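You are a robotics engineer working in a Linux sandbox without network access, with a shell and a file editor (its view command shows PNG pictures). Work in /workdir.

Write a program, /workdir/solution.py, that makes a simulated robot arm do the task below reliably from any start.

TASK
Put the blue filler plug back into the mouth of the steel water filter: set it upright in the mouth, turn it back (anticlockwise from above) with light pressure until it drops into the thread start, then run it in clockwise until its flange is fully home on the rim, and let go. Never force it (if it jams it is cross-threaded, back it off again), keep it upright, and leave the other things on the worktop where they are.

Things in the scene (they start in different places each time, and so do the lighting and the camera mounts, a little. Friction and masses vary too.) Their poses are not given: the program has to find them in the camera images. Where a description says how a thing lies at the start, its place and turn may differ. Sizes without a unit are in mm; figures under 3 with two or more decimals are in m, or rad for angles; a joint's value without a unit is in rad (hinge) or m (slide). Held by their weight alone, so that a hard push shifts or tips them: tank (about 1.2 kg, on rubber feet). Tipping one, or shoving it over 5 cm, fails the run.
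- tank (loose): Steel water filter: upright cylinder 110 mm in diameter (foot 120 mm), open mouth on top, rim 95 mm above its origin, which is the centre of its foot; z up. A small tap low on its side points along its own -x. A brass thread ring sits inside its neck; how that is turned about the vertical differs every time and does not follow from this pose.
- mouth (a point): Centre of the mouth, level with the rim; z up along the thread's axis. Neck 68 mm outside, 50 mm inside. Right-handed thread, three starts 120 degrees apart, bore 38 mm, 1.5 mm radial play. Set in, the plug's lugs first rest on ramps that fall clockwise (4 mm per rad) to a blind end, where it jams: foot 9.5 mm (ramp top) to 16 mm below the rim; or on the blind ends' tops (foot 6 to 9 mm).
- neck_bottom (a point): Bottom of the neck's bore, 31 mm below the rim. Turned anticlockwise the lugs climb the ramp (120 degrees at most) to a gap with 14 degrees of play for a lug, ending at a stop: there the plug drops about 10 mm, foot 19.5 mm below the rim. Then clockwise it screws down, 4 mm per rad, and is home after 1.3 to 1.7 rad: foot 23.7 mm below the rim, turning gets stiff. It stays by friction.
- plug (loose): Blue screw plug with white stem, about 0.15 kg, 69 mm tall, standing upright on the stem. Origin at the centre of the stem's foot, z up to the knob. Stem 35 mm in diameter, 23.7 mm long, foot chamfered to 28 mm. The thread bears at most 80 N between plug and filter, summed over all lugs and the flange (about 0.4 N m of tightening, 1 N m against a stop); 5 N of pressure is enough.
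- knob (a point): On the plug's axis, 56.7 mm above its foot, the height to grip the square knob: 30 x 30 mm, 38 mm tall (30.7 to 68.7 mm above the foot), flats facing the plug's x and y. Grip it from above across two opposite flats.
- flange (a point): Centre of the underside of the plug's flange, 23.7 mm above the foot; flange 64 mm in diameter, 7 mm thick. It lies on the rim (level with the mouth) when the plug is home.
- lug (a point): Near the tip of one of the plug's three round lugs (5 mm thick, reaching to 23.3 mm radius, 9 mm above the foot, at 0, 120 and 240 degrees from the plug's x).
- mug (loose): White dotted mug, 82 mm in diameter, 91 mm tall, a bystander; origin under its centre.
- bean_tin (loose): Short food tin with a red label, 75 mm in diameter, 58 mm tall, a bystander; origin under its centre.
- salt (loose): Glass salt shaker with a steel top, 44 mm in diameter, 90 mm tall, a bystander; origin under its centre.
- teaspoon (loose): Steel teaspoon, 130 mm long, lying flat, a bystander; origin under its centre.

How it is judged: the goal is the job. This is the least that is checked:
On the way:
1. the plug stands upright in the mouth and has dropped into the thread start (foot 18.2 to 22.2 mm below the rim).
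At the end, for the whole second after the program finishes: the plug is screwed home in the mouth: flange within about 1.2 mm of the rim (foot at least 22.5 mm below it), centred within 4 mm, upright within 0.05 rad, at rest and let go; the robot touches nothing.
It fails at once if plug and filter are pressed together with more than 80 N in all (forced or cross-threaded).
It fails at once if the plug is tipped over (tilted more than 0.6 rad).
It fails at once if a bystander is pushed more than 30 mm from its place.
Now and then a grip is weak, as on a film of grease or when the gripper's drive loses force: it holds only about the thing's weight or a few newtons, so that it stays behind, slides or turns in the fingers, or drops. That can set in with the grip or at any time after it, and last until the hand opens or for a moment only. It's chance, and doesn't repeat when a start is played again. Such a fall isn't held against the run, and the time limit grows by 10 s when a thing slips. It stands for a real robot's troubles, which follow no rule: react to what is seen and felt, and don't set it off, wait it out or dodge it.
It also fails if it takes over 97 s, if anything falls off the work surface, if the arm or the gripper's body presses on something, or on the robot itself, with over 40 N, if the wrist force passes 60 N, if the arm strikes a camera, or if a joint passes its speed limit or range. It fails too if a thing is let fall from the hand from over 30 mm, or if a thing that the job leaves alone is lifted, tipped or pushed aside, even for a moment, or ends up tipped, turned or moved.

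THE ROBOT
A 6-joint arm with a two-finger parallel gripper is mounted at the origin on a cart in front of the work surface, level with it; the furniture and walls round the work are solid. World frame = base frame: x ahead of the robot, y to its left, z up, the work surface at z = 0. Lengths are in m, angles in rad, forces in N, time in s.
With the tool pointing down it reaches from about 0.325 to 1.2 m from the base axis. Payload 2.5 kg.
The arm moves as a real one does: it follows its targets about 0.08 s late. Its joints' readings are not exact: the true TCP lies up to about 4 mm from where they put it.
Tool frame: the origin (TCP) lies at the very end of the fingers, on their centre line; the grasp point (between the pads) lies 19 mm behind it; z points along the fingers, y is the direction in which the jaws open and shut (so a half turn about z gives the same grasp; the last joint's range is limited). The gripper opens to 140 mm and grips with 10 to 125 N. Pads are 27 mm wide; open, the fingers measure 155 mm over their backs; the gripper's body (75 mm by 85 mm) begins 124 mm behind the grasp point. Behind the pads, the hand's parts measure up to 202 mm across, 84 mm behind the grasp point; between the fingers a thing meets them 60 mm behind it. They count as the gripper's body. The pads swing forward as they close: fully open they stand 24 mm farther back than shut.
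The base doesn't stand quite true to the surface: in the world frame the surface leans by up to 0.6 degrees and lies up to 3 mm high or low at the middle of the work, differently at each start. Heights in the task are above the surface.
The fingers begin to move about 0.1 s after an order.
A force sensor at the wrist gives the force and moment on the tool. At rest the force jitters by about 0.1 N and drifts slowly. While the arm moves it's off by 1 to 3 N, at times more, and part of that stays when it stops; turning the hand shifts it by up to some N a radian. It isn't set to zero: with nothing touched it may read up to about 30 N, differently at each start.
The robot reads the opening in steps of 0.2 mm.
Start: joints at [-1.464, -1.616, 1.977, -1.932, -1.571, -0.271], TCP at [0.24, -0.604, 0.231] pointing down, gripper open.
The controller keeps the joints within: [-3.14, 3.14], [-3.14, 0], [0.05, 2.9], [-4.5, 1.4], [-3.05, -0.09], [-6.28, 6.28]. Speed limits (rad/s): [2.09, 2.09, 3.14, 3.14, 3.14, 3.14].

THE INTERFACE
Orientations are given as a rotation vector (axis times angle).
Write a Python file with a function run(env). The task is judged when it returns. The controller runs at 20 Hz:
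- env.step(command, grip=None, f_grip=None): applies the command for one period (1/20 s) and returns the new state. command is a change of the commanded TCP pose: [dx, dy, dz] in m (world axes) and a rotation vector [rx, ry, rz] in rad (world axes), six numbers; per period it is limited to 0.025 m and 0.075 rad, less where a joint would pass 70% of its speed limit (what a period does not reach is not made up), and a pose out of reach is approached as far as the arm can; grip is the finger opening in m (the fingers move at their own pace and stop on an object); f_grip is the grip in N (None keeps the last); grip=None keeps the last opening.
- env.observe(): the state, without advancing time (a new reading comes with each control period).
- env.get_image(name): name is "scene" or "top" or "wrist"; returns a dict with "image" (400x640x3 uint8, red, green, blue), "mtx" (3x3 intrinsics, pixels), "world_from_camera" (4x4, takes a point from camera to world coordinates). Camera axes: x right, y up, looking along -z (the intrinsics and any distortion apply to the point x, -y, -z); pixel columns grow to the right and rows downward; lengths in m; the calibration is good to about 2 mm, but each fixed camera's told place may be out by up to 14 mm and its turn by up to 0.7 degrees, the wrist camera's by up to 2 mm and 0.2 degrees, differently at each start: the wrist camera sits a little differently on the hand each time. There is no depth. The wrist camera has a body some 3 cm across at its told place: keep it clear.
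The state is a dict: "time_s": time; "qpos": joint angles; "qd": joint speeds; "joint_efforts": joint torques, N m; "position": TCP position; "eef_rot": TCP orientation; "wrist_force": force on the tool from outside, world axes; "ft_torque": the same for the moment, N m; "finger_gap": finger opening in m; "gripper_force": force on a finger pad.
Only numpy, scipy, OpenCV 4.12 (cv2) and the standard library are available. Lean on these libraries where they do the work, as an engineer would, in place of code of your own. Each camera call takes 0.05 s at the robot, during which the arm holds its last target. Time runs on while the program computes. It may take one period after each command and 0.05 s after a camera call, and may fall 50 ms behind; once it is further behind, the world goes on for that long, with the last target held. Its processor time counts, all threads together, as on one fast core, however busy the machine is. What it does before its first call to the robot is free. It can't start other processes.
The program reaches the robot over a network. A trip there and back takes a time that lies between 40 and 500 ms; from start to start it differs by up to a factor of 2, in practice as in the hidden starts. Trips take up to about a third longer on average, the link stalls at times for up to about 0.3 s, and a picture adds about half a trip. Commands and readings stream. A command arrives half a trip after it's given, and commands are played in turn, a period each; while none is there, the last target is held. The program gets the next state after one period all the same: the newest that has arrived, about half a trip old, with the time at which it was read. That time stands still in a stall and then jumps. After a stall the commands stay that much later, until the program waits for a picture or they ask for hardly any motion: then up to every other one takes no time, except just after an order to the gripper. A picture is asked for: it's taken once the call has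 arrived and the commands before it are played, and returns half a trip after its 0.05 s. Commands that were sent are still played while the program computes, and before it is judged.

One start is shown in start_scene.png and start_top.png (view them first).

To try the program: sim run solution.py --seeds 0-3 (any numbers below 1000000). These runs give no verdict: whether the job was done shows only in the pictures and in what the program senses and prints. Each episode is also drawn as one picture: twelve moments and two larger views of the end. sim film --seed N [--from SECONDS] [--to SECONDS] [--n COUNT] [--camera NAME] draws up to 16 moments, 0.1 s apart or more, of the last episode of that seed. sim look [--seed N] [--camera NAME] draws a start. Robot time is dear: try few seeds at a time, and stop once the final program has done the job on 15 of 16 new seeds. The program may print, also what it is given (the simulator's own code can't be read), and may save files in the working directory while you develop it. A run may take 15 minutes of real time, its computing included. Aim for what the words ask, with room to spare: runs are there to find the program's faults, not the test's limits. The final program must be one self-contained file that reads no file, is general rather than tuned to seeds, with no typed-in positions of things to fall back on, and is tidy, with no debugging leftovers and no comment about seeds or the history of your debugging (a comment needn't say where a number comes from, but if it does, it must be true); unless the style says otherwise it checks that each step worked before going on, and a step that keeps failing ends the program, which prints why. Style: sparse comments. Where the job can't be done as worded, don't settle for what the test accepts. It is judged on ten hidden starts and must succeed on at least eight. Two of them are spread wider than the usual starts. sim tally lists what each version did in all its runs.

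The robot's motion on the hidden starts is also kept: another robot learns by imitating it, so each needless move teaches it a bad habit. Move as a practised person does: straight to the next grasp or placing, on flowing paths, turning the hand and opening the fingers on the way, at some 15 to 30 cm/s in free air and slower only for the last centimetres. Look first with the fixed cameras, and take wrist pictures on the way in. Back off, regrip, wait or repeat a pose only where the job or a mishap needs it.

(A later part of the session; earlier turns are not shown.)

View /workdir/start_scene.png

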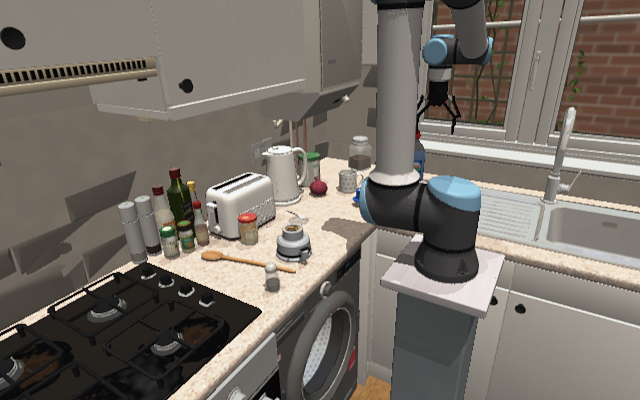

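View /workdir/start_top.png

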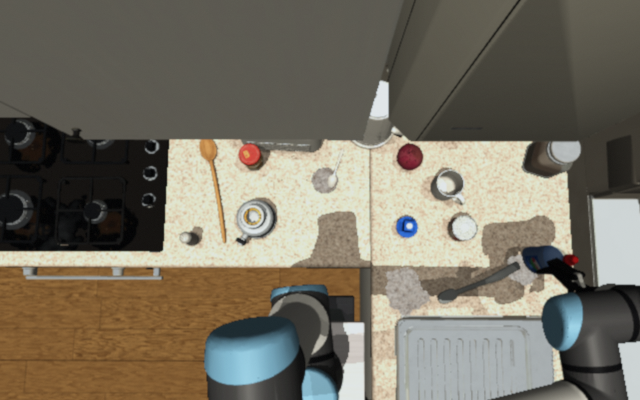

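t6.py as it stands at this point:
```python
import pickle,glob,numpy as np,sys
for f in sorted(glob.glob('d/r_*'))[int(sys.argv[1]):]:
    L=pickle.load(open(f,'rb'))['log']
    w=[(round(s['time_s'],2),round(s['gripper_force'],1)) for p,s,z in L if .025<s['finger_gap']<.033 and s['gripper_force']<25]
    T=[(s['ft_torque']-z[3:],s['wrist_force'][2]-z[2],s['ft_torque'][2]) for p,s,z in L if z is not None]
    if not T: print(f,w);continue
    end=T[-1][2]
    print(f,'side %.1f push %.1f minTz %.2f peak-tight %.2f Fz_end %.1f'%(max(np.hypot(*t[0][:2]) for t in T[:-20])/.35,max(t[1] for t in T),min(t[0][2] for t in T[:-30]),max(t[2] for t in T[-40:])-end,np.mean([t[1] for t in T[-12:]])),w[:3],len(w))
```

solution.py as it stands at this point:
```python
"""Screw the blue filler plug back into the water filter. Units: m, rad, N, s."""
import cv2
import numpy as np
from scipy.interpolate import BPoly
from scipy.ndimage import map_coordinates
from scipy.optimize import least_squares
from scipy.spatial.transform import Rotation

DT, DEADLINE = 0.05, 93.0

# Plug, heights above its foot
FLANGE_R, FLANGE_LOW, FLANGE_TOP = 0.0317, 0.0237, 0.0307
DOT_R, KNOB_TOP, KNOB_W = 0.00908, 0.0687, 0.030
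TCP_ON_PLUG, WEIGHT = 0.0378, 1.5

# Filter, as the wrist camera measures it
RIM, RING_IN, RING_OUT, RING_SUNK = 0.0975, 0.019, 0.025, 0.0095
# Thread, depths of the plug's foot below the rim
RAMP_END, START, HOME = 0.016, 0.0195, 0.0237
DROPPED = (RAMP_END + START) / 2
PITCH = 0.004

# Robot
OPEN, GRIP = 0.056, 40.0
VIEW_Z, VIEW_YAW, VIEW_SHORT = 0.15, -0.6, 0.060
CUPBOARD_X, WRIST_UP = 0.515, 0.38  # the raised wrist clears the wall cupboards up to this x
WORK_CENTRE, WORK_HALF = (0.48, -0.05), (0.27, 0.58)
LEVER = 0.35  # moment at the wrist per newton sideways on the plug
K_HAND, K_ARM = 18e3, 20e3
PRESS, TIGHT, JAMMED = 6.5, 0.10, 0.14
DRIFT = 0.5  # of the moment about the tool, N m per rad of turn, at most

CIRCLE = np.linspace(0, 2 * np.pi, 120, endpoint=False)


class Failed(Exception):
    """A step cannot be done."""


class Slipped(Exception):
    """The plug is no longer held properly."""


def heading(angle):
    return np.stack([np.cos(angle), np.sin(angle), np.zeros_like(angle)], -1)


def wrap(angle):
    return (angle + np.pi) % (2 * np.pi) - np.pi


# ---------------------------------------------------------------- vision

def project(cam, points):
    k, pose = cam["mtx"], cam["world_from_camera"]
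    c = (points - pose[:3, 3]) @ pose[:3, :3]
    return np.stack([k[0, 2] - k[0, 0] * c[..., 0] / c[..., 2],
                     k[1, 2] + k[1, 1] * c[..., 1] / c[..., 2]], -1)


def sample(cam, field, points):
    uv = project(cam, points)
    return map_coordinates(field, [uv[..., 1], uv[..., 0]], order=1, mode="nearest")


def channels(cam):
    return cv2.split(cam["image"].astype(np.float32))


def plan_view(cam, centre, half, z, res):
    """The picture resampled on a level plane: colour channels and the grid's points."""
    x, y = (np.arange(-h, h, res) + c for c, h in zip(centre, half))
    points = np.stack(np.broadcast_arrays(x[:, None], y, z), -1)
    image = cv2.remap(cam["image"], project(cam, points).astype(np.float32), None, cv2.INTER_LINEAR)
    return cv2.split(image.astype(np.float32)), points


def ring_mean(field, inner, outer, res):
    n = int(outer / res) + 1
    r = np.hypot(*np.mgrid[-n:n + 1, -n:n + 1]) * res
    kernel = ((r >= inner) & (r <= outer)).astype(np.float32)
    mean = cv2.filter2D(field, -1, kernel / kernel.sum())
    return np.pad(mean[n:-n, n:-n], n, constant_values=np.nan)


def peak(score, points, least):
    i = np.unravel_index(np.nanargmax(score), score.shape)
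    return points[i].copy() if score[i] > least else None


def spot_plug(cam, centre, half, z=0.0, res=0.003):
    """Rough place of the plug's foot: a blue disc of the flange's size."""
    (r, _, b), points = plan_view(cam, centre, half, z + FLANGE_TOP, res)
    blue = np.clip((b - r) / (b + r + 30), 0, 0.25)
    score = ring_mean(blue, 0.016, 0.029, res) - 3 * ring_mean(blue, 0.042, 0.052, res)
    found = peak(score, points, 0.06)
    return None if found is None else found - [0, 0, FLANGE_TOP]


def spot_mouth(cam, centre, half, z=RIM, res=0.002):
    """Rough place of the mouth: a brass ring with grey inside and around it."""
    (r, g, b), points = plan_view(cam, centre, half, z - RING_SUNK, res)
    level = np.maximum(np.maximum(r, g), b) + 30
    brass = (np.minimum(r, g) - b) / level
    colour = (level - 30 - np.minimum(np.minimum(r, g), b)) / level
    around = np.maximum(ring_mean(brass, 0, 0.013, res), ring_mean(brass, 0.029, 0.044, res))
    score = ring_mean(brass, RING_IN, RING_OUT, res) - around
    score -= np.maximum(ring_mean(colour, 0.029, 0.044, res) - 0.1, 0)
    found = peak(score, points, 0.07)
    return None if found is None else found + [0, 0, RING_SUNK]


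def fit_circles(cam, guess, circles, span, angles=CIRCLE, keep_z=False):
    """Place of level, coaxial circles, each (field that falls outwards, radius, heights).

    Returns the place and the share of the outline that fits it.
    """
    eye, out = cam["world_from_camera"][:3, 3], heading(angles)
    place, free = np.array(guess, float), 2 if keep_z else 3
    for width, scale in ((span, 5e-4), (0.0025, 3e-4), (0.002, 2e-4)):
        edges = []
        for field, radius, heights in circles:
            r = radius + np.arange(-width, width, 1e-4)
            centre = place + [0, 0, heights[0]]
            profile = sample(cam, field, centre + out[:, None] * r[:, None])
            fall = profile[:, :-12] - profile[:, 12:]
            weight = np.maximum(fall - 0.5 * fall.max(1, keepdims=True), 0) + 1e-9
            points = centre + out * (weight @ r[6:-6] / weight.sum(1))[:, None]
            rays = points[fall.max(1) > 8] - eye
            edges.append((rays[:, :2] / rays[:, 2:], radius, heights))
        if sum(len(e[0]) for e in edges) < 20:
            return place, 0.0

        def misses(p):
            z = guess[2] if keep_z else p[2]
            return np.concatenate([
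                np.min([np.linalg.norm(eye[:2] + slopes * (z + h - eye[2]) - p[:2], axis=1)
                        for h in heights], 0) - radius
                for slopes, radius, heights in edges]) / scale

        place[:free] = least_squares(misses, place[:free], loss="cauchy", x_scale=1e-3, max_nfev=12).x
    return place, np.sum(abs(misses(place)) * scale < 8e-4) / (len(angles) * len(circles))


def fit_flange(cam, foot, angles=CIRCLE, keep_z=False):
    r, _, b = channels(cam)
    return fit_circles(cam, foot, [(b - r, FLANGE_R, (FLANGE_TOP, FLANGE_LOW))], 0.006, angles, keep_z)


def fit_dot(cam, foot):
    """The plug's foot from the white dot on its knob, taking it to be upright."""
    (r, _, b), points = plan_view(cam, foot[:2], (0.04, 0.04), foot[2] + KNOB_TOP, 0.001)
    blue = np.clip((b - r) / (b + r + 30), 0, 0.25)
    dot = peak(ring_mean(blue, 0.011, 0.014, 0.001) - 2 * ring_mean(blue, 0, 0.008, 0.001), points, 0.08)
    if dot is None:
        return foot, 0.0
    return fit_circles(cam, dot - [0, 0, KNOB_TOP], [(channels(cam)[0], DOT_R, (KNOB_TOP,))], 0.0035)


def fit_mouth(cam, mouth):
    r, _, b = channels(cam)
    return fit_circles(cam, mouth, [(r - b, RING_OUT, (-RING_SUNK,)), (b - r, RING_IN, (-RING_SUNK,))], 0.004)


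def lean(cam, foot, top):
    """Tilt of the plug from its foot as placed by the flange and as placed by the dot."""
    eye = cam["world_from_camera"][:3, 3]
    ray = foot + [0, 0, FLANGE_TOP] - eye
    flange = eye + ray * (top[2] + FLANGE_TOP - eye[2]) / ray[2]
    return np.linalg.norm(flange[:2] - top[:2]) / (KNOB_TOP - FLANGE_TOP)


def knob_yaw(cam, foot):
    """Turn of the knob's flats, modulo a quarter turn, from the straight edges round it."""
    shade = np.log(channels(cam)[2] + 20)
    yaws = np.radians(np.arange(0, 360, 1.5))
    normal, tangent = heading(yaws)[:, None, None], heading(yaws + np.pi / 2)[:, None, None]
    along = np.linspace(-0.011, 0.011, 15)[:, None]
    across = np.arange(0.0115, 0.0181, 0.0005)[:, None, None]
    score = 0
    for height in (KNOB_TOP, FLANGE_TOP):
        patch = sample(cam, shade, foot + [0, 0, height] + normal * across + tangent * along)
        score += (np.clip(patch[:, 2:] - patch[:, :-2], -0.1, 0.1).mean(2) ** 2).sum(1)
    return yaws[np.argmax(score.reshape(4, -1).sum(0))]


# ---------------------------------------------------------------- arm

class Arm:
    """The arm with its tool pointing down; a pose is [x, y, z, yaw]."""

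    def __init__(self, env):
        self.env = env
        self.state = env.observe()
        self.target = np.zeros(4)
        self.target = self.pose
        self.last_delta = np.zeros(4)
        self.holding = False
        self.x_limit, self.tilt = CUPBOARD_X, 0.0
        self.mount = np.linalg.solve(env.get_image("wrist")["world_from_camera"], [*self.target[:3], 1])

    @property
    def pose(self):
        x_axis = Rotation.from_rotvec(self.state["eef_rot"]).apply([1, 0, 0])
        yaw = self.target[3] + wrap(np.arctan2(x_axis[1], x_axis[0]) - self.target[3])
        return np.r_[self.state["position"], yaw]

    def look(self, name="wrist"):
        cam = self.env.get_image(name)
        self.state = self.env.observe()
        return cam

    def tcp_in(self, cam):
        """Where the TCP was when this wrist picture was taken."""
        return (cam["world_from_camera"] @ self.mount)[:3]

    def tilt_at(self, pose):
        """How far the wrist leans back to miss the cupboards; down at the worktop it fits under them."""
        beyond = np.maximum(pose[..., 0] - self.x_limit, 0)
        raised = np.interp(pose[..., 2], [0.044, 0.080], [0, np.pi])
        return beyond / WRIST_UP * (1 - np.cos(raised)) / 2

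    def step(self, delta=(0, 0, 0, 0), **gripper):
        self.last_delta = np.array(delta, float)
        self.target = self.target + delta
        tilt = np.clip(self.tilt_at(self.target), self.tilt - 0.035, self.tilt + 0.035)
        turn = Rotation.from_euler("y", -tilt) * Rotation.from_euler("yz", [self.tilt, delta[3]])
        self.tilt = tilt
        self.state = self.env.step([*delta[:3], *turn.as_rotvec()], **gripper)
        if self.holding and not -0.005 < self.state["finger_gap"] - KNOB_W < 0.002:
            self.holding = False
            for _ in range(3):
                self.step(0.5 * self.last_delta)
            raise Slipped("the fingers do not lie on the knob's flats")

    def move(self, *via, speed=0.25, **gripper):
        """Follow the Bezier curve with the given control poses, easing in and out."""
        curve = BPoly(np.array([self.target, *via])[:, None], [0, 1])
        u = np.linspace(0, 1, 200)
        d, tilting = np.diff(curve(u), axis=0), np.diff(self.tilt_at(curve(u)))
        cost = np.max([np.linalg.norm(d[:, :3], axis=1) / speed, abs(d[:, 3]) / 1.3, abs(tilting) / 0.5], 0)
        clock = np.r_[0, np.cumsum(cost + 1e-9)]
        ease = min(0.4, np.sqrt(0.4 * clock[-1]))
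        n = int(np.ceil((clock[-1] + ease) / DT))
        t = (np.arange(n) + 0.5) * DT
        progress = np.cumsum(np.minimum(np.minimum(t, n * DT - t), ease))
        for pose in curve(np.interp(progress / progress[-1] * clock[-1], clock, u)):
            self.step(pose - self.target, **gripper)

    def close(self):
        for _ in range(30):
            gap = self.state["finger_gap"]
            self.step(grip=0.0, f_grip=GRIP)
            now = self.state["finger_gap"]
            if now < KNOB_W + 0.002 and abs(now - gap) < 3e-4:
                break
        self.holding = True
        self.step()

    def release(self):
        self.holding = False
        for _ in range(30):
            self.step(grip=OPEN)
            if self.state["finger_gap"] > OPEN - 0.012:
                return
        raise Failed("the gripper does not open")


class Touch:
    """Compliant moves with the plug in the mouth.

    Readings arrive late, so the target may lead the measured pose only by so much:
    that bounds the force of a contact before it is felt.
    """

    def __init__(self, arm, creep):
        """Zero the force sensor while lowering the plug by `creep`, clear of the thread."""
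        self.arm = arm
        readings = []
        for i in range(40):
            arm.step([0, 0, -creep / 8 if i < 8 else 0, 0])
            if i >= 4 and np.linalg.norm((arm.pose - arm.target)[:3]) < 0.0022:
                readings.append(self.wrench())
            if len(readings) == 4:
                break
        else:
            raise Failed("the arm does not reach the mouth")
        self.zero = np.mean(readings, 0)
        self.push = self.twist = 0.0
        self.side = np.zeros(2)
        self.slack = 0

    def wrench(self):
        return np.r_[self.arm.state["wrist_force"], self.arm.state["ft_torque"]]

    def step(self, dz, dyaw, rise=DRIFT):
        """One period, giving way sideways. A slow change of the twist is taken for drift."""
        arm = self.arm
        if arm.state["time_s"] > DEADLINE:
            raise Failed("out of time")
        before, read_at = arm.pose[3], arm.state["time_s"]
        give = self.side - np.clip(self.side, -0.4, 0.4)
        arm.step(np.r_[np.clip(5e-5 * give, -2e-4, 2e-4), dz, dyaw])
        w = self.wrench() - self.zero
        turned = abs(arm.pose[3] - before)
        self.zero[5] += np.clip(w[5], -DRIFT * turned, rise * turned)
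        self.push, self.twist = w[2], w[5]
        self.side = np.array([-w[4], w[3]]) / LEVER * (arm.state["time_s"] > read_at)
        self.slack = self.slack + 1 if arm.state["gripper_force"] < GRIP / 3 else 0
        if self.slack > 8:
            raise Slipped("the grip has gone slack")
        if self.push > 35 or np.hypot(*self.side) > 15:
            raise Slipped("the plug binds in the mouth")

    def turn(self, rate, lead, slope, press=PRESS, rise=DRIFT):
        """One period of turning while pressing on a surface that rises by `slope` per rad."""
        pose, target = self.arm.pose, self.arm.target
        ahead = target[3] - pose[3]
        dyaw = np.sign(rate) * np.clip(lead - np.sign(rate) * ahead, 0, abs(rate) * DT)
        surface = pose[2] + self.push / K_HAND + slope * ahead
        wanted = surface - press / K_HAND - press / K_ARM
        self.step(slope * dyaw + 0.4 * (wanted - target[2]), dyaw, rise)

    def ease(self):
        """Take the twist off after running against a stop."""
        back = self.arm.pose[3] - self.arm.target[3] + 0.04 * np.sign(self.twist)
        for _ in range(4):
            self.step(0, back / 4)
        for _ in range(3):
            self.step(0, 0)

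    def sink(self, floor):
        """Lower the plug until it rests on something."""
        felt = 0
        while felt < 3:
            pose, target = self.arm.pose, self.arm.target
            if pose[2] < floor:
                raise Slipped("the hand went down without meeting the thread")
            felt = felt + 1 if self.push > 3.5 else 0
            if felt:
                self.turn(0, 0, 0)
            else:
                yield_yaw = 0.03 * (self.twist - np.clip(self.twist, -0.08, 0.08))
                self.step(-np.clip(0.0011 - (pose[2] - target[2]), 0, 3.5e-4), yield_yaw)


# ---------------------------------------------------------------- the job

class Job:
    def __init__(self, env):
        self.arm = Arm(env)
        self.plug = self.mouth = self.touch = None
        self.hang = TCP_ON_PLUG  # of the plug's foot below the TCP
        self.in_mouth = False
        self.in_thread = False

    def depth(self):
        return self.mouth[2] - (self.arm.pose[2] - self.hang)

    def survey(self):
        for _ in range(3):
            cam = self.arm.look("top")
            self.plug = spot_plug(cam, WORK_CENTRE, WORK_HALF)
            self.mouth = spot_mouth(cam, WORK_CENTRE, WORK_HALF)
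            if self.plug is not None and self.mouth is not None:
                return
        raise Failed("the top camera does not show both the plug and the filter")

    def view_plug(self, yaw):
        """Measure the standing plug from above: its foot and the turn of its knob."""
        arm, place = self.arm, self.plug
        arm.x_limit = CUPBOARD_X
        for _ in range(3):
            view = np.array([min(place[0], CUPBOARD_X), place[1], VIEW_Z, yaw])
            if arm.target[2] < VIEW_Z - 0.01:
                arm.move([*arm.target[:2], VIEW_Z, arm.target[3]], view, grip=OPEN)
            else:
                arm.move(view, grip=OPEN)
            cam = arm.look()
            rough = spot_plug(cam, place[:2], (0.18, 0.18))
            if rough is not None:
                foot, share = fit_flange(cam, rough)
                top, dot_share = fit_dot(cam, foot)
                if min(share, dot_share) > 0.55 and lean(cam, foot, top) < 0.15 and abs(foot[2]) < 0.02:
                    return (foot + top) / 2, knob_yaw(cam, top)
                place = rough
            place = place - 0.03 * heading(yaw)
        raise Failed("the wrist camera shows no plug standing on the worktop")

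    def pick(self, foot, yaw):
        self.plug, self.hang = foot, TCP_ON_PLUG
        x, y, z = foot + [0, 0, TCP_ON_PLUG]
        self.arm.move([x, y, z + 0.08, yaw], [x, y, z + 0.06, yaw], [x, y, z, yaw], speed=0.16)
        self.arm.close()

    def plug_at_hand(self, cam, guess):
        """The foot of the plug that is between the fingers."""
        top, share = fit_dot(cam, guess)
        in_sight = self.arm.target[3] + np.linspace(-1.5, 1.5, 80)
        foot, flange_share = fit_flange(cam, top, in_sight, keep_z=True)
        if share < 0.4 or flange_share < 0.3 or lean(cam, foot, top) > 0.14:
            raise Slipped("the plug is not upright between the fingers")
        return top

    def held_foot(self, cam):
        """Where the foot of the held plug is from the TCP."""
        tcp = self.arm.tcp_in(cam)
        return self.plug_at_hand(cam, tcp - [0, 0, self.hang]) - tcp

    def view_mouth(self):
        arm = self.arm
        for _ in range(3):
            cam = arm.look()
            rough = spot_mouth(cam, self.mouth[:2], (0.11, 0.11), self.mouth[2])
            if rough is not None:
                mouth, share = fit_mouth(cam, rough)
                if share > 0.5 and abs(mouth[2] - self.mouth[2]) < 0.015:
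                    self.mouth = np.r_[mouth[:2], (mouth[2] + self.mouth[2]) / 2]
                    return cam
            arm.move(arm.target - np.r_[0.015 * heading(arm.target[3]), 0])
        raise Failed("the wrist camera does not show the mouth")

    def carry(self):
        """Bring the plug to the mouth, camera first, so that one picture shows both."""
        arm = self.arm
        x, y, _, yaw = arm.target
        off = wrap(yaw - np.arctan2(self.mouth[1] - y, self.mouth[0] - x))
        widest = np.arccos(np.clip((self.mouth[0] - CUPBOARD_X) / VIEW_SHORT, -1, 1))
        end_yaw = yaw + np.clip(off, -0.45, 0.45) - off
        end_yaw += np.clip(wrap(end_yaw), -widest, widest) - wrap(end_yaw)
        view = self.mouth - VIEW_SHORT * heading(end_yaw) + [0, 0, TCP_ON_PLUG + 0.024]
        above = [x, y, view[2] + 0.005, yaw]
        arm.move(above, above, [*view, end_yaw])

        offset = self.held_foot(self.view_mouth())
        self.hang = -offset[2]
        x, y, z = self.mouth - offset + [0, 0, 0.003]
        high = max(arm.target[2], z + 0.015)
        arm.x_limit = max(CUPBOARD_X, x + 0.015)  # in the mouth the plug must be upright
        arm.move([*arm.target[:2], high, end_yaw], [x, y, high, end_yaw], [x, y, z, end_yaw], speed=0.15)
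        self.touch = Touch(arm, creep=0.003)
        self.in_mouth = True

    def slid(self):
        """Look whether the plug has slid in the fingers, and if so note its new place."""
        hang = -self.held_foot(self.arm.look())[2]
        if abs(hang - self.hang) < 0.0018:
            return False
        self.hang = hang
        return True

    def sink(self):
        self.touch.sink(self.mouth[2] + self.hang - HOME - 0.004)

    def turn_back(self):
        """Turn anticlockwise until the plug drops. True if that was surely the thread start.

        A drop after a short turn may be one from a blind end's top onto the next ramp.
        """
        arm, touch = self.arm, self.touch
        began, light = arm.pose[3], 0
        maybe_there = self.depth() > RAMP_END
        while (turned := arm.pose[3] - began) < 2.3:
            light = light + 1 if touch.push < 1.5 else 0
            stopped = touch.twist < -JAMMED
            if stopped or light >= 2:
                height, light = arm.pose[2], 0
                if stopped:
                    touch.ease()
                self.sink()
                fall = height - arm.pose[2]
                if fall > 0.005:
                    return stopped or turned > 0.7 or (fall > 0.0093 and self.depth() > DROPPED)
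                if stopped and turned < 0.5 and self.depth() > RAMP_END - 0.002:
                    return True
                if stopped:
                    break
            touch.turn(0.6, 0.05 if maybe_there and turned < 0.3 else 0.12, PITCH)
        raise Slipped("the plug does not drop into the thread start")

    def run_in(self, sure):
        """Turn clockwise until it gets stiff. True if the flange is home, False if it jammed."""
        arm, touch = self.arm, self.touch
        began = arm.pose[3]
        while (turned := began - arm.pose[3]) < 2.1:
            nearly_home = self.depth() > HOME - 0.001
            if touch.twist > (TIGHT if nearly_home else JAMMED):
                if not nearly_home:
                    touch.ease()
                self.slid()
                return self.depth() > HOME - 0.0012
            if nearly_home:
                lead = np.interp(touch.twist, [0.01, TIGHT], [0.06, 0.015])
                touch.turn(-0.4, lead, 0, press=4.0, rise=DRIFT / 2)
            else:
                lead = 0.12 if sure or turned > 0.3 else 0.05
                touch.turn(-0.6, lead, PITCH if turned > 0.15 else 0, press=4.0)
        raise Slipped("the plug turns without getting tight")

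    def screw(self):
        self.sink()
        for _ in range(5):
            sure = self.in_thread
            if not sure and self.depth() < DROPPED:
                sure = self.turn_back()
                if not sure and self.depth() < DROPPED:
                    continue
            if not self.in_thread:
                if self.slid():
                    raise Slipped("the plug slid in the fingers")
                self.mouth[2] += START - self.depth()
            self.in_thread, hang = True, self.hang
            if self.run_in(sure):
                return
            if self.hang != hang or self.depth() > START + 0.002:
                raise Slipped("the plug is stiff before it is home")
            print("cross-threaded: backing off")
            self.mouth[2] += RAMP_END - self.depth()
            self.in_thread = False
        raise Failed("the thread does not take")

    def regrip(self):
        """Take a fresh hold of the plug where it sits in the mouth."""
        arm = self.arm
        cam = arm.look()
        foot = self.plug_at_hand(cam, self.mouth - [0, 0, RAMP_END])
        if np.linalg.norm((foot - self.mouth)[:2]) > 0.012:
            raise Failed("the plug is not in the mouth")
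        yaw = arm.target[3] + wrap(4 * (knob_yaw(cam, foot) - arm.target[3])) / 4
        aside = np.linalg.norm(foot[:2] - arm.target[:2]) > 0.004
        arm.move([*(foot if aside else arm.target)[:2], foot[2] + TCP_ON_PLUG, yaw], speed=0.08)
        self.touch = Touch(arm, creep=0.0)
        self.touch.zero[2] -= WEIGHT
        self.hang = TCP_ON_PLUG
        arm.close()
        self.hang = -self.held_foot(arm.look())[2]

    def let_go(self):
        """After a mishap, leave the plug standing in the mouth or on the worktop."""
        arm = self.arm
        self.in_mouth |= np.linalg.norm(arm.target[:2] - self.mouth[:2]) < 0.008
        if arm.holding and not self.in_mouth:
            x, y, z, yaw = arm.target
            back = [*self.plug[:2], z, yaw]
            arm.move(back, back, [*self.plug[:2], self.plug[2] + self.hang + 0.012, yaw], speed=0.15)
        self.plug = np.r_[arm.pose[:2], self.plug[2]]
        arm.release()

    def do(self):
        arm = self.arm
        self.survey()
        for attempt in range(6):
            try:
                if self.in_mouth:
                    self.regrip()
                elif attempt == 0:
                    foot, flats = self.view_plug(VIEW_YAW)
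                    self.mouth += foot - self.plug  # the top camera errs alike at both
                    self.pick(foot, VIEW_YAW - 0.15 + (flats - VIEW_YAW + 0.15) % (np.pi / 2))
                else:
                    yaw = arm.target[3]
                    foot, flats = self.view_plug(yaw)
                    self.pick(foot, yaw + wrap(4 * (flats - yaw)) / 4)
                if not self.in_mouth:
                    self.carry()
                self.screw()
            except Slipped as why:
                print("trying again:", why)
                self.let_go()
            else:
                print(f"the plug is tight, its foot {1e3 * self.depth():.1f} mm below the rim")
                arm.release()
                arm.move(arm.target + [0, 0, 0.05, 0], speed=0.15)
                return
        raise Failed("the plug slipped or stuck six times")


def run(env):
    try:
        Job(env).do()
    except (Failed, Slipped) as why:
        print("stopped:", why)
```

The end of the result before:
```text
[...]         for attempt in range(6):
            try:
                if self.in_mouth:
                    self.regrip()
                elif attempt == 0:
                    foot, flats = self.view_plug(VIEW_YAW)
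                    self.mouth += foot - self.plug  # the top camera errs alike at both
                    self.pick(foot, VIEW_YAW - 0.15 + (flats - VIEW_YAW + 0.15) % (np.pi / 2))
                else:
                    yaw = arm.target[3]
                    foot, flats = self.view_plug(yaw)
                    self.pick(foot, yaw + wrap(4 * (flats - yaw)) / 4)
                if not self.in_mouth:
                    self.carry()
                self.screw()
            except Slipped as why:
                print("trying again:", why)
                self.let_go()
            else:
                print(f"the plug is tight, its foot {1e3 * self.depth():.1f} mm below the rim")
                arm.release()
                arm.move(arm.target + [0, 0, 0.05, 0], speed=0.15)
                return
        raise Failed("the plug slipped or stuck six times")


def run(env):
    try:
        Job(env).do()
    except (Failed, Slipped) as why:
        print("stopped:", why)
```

```bash
cd /workdir; python3 - <<'E'
s=open('solution.py').read()
def rep(a,b):
    global s
    assert s.count(a)==1,a
    s=s.replace(a,b)
rep('import cv2\n','from contextlib import suppress\n\nimport cv2\n')
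a=s.index("# Plug, heights");b=s.index("CIRCLE = ")
s=s[:a]+'''# Plug: heights above its foot, and radii as the wrist camera measures them
FLANGE_LOW, FLANGE_TOP, KNOB_TOP, TCP_ON_PLUG = 0.0237, 0.0307, 0.0687, 0.0378
FLANGE_R, DOT_R = 0.0317, 0.00908
KNOB_W, WEIGHT = 0.030, 1.5

# Filter, as the wrist camera measures it
RIM, RING_IN, RING_OUT, RING_SUNK = 0.0975, 0.019, 0.025, 0.0095

# Thread: depths of the plug's foot below the rim
RAMP_END, START, HOME = 0.016, 0.0195, 0.0237
DROPPED = (RAMP_END + START) / 2
PITCH = 0.004

# Moving and looking
OPEN, GRIP = 0.056, 40.0
VIEW_Z, VIEW_YAW, VIEW_SHORT = 0.15, -0.6, 0.060
WORK_CENTRE, WORK_HALF = (0.48, -0.05), (0.27, 0.58)
CUPBOARD_X = 0.515  # the raised wrist clears the wall cupboards up to here
WRIST_UP = 0.38

# Feeling
PRESS, TIGHT, JAMMED = 6.5, 0.10, 0.14  # N, N m, N m
K_HAND, K_ARM = 18e3, 20e3  # vertical stiffness
LEVER = 0.35  # moment at the wrist per newton sideways on the plug
DRIFT = 0.5  # allowance for the sensor's drift in twist, N m per rad turned

'''+s[b:]
rep('"""The plug is no longer held properly."""','"""The plug slipped or stuck, and needs a fresh hold."""')
a=s.index("\n        offset = self.held_foot(self.view_mouth())");b=s.index("    def slid(self)")
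s=s[:a]+'''
    def set_in(self):
        arm = self.arm
        for _ in range(3):
            offset = self.held_foot(self.view_mouth())
            self.hang, view = -offset[2], arm.target
            x, y, z = self.mouth - offset + [0, 0, 0.003]
            high, yaw = max(view[2], z + 0.015), view[3]
            arm.x_limit = max(CUPBOARD_X, x + 0.015)  # in the mouth the plug must be upright
            arm.move([*view[:2], high, yaw], [x, y, high, yaw], [x, y, z, yaw], speed=0.15)
            self.touch = Touch(arm, creep=0.003)
            self.sink()
            if self.depth() > 0.0025:
                self.in_mouth = True
                return
            arm.move([x, y, high, yaw], [*view[:2], high, yaw], speed=0.15)
        raise Failed("the plug does not enter the mouth")

'''+s[b:]
rep('''    def screw(self):
        self.sink()
''','''    def screw(self):
''')
rep('''        self.hang = -self.held_foot(arm.look())[2]

''','''        self.hang = -self.held_foot(arm.look())[2]
        self.sink()

''')
rep('''                    self.carry()
''','''                    self.carry()
                    self.set_in()
''')
rep('''            x, y, z, yaw = arm.target
            back = [*self.plug[:2], z, yaw]
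            arm.move(back, back, [*self.plug[:2], self.plug[2] + self.hang + 0.012, yaw], speed=0.15)
''','''            back = [*self.plug[:2], *arm.target[2:]]
            with suppress(Slipped):
                arm.move(back, back, [*back[:2], self.plug[2] + self.hang + 0.008, back[3]], speed=0.15)
''')
rep("except (Failed, Slipped) as why:","except Failed as why:")
rep("def spot_plug(cam, centre, half, z=0.0, res=0.003):","def spot_plug(cam, centre, half, res=0.003):")
rep("z + FLANGE_TOP, res)","FLANGE_TOP, res)")
open('solution.py','w').write(s)
E
sim run solution.py --seeds 1000-1007
```

```text
seed 1000: ran (23.75 s, 0.05 s of it while the program computed)
  peaks (forces smoothed over 0.04 s; joint_speed as a share of its limit): {'wrist_N': 9.83, 'joint_speed': 0.4}
  printed:
    the plug is tight, its foot 23.6 mm below the rim
seed 1001: ran (21.24 s, 0.06 s of it while the program computed)
  peaks (forces smoothed over 0.04 s; joint_speed as a share of its limit): {'wrist_N': 10.92, 'joint_speed': 0.27}
  printed:
    the plug is tight, its foot 23.6 mm below the rim
seed 1002: ran (19.5 s)
  peaks (forces smoothed over 0.04 s; joint_speed as a share of its limit): {'wrist_N': 9.15, 'joint_speed': 0.39}
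  printed:
    the plug is tight, its foot 23.5 mm below the rim
seed 1003: ran (20.67 s, 0.06 s of it while the program computed)
  peaks (forces smoothed over 0.04 s; joint_speed as a share of its limit): {'wrist_N': 9.53, 'joint_speed': 0.41}
  printed:
    the plug is tight, its foot 23.5 mm below the rim
seed 1004: ran (21.14 s, 0.05 s of it while the program computed)
  peaks (forces smoothed over 0.04 s; joint_speed as a share of its limit): {'wrist_N': 10.34, 'joint_speed': 0.33}
  printed:
    the plug is tight, its foot 23.6 mm below the rim
seed 1005: ran (20.57 s, 0.05 s of it while the program computed)
  peaks (forces smoothed over 0.04 s; joint_speed as a share of its limit): {'wrist_N': 11.0, 'joint_speed': 0.36}
  printed:
    the plug is tight, its foot 23.6 mm below the rim
seed 1006: ran (20.47 s, 0.05 s of it while the program computed)
  peaks (forces smoothed over 0.04 s; joint_speed as a share of its limit): {'wrist_N': 9.74, 'joint_speed': 0.32}
  printed:
    the plug is tight, its foot 23.6 mm below the rim
seed 1007: ran (21.7 s, 0.05 s of it while the program computed)
  peaks (forces smoothed over 0.04 s; joint_speed as a share of its limit): {'wrist_N': 10.7, 'joint_speed': 0.39}
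  printed:
    the plug is tight, its foot 23.5 mm below the rim
seed 1000 drawn, picture: /workdir/pics/film_34_1000.png
seed 1001 drawn, picture: /workdir/pics/film_34_1001.png
seed 1002 drawn, picture: /workdir/pics/film_34_1002.png
seed 1003 drawn, picture: /workdir/pics/film_34_1003.png
seed 1004 drawn, picture: /workdir/pics/film_34_1004.png
seed 1005 drawn, picture: /workdir/pics/film_34_1005.png
seed 1006 drawn, picture: /workdir/pics/film_34_1006.png
seed 1007 drawn, picture: /workdir/pics/film_34_1007.png
8 run
```

```bash
cd /workdir; sim run solution.py --seeds 1008-1015 | grep -v drawn; sim tally; python3 - <<'E'
import cv2,glob,numpy as np
I=[]
for s in range(1000,1016):
    im=cv2.imread(glob.glob(f'pics/film_*_{s}.png')[0])
    st=None
    a=im[675+130:675+330,200:400]; b=cv2.resize(im[675+130:675+330,600+130:600+530],(400,200))
    t=np.hstack([a,b]);cv2.putText(t,str(s),(3,18),0,.6,(0,0,255),2);I.append(t)
I+=[I[0]*0]*2
cv2.imwrite('m.png',np.vstack([np.hstack(I[i:i+3]) for i in range(0,18,3)]))
E
```

View /workdir/m.png

```text
seed 1008: ran (21.87 s, 0.06 s of it while the program computed)
  peaks (forces smoothed over 0.04 s; joint_speed as a share of its limit): {'wrist_N': 10.66, 'joint_speed': 0.41}
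  printed:
    the plug is tight, its foot 23.4 mm below the rim
seed 1009: ran (24.25 s, 0.05 s of it while the program computed)
  peaks (forces smoothed over 0.04 s; joint_speed as a share of its limit): {'wrist_N': 10.05, 'joint_speed': 0.39}
  printed:
    the plug is tight, its foot 23.4 mm below the rim
seed 1010: ran (19.78 s)
  peaks (forces smoothed over 0.04 s; joint_speed as a share of its limit): {'wrist_N': 9.41, 'joint_speed': 0.39}
  printed:
    the plug is tight, its foot 23.6 mm below the rim
seed 1011: ran (22.02 s, 0.05 s of it while the program computed)
  peaks (forces smoothed over 0.04 s; joint_speed as a share of its limit): {'wrist_N': 4.65, 'joint_speed': 0.3}
  printed:
    the plug is tight, its foot 24.1 mm below the rim
seed 1012: ran (21.02 s)
  peaks (forces smoothed over 0.04 s; joint_speed as a share of its limit): {'wrist_N': 10.03, 'joint_speed': 0.4}
  printed:
    the plug is tight, its foot 23.5 mm below the rim
seed 1013: ran (20.14 s, 0.05 s of it while the program computed)
  peaks (forces smoothed over 0.04 s; joint_speed as a share of its limit): {'wrist_N': 10.24, 'joint_speed': 0.27}
  printed:
    the plug is tight, its foot 23.4 mm below the rim
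seed 1014: ran (21.77 s, 0.05 s of it while the program computed)
  peaks (forces smoothed over 0.04 s; joint_speed as a share of its limit): {'wrist_N': 10.48, 'joint_speed': 0.39}
  printed:
    the plug is tight, its foot 23.5 mm below the rim
seed 1015: ran (24.42 s)
  peaks (forces smoothed over 0.04 s; joint_speed as a share of its limit): {'wrist_N': 11.5, 'joint_speed': 0.39}
  printed:
    the plug is tight, its foot 23.6 mm below the rim
8 run
version 1, probe.py: 1 runs, on seeds 0; peak wrist force 2 N, highest fall 0 mm, largest shift of a thing to be left alone 0 mm
version 2, probe.py: 3 runs, on seeds 0,15,20; peak wrist force 1 N, highest fall 0 mm, largest shift of a thing to be left alone 0 mm
version 3, probe.py: 1 runs, on seeds 0; peak wrist force 13 N, highest fall 2 mm, largest shift of a thing to be left alone 0 mm
version 4, dbg.py: 1 runs, on seeds 0; peak wrist force 14 N, highest fall 0 mm, largest shift of a thing to be left alone 0 mm
version 5, dbg.py: 6 runs, on seeds 1-6; peak wrist force 11 N, highest fall 0 mm, largest shift of a thing to be left alone 0 mm
version 6, dbg.py: 8 runs, on seeds 7-14; peak wrist force 12 N, highest fall 0 mm, largest shift of a thing to be left alone 0 mm
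version 7, dbg13.py: 1 runs, on seeds 13; peak wrist force 11 N, highest fall 0 mm, largest shift of a thing to be left alone 0 mm
version 8, dbg7.py: 1 runs, on seeds 7; peak wrist force 10 N, highest fall 0 mm, largest shift of a thing to be left alone 0 mm
version 9, dbg12.py: 1 runs, on seeds 12; peak wrist force 11 N, highest fall 0 mm, largest shift of a thing to be left alone 0 mm
version 10, dbg.py: 3 runs, on seeds 83,137,151; peak wrist force 14 N, highest fall 0 mm, largest shift of a thing to be left alone 0 mm
version 11, solution.py as it stands: 16 runs, on seeds 1000-1015; peak wrist force 12 N, highest fall 0 mm, largest shift of a thing to be left alone 0 mm
```

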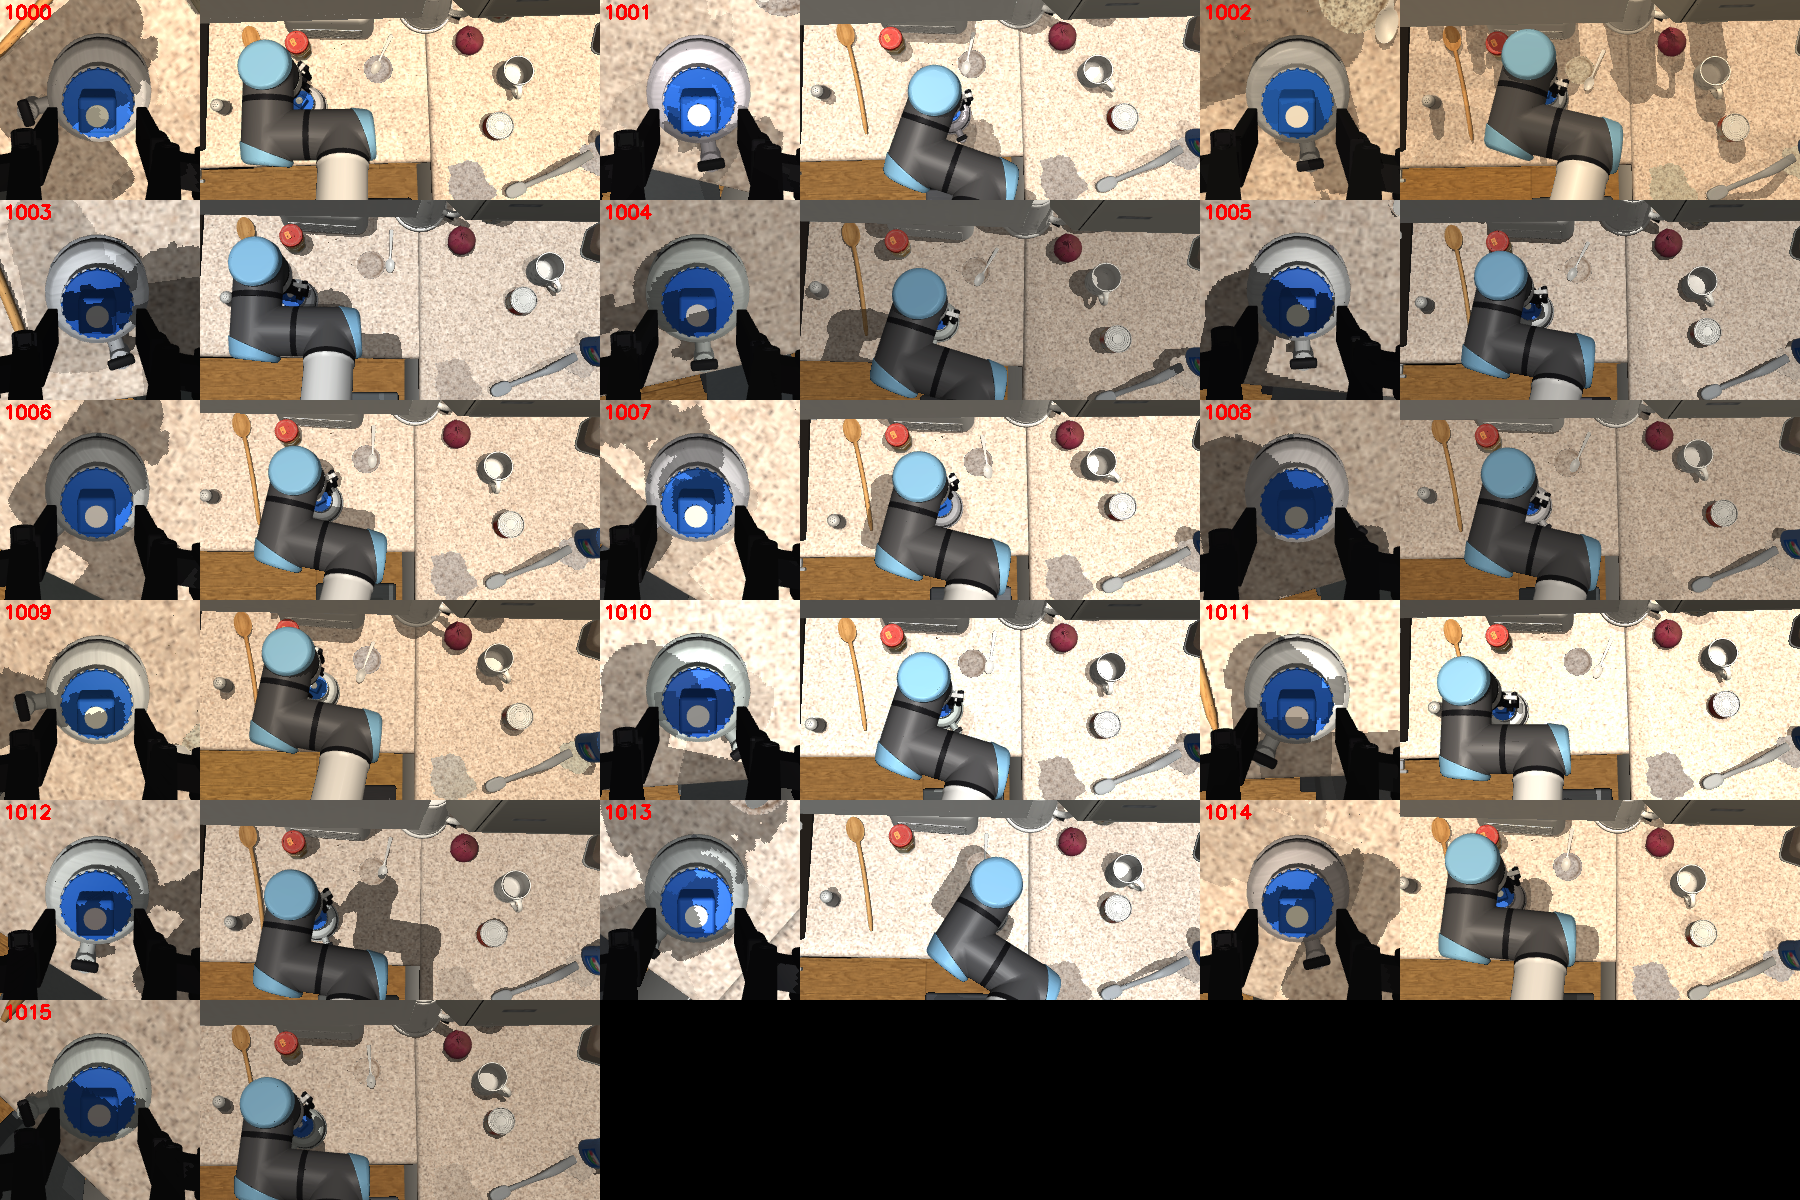

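```bash
cd /workdir; for s in 1011 1014; do sim film --seed $s --from 21.5 --to 22.1 --n 1 --camera scene; done; sim film --seed 1011 --from 7 --to 21 --n 16 --camera wrist; python3 -c "
import cv2,glob
for f in sorted(glob.glob('pics/part*101*')): print(f,cv2.imread(f).shape)"
```

```text
picture: /workdir/pics/part_2_1011.png
picture: /workdir/pics/part_3_1014.png
picture: /workdir/pics/part_4_1011.png
pics/part_2_1011.png (450, 1200, 3)
pics/part_3_1014.png (450, 1200, 3)
pics/part_4_1011.png (900, 1200, 3)
```

```bash
cd /workdir; python3 - <<'E'
import cv2,glob,numpy as np
rows=[]
for f in ('pics/part_2_1011.png','pics/part_3_1014.png'):
    im=cv2.imread(f); b=im[:,:600].astype(int); m=((b[...,0]-b[...,2])>70)&(b[...,2]<60); m[:,350:]=0;m[:180]=0
    y,x=np.median(np.argwhere(m),0).astype(int)
    rows.append(cv2.resize(im[y-35:y+45,x-40:x+40],(640,640),interpolation=cv2.INTER_CUBIC))
W=[cv2.resize(cv2.imread(glob.glob(f'pics/film_*_{s}.png')[0])[675+150:675+290,230:370],(640,640),interpolation=cv2.INTER_CUBIC) for s in (1011,1014)]
cv2.imwrite('m.png',np.vstack([np.hstack(rows),np.hstack(W)]))
E
```

View /workdir/m.png

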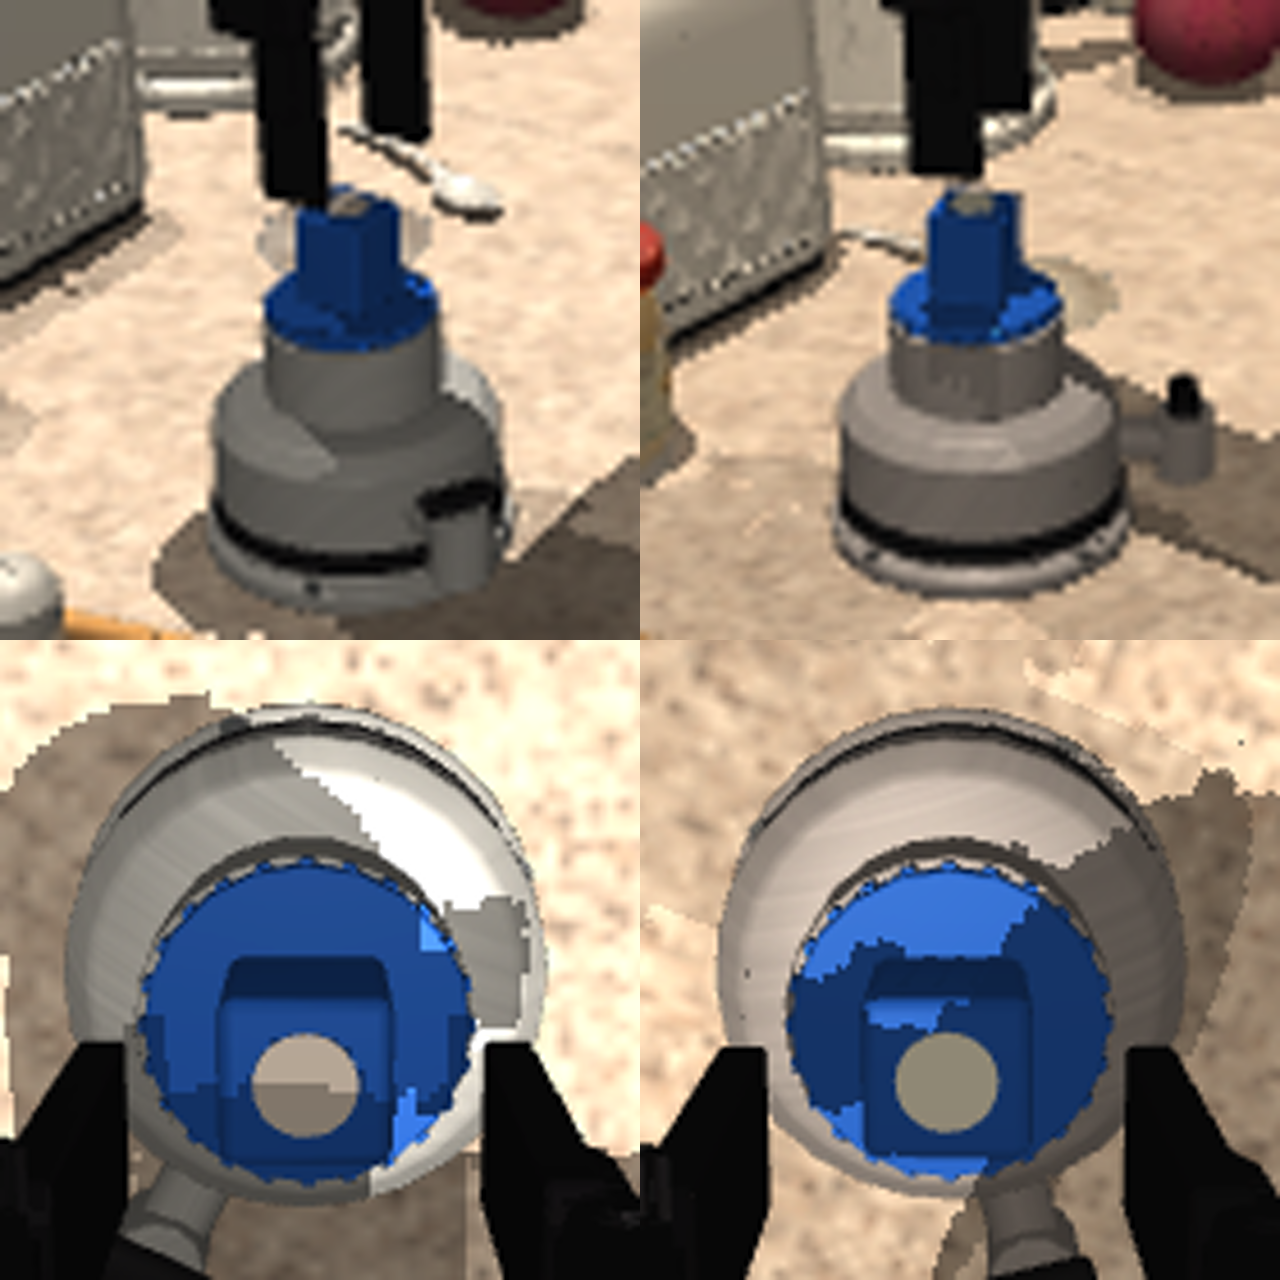

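```bash
cd /workdir; (cat solution.py hook.py inj.py; echo "WHERE,DELAY,GAP,HIDE,BIAS='turn_back',12,.02995,True,0") > dbg.py; sim run dbg.py --seeds 1000; python3 t6.py 21; mkdir -p scratch; mv a.py arm.py dbg*.py hook.py inj.py m.png m2.png p2.py p3.py probe.py pz.py show.py t?.py vis.py d tops scratch/; rm -rf __pycache__; ls; sim tally | tail -2
```

```text
seed 1000: ran (26.6 s)
  peaks (forces smoothed over 0.04 s; joint_speed as a share of its limit): {'wrist_N': 10.01, 'joint_speed': 0.4}
  printed:
    INJECT 12.3
    trying again: the plug slid in the fingers
    the plug is tight, its foot 23.3 mm below the rim
    d/r_026.pkl
seed 1000 drawn, picture: /workdir/pics/film_43_1000.png
1 run
d/r_026.pkl side 4.0 push 12.0 minTz -0.07 peak-tight 0.17 Fz_end 1.2 [(17.9, 1.1), (17.96, 1.1), (18.01, 1.1)] 4
pics
scratch
solution.py
start_scene.png
start_top.png
version 11, solution.py as it stands: 16 runs, on seeds 1000-1015; peak wrist force 12 N, highest fall 0 mm, largest shift of a thing to be left alone 0 mm
version 12, dbg.py: 1 runs, on seeds 1000; peak wrist force 10 N, highest fall 0 mm, largest shift of a thing to be left alone 0 mm
```

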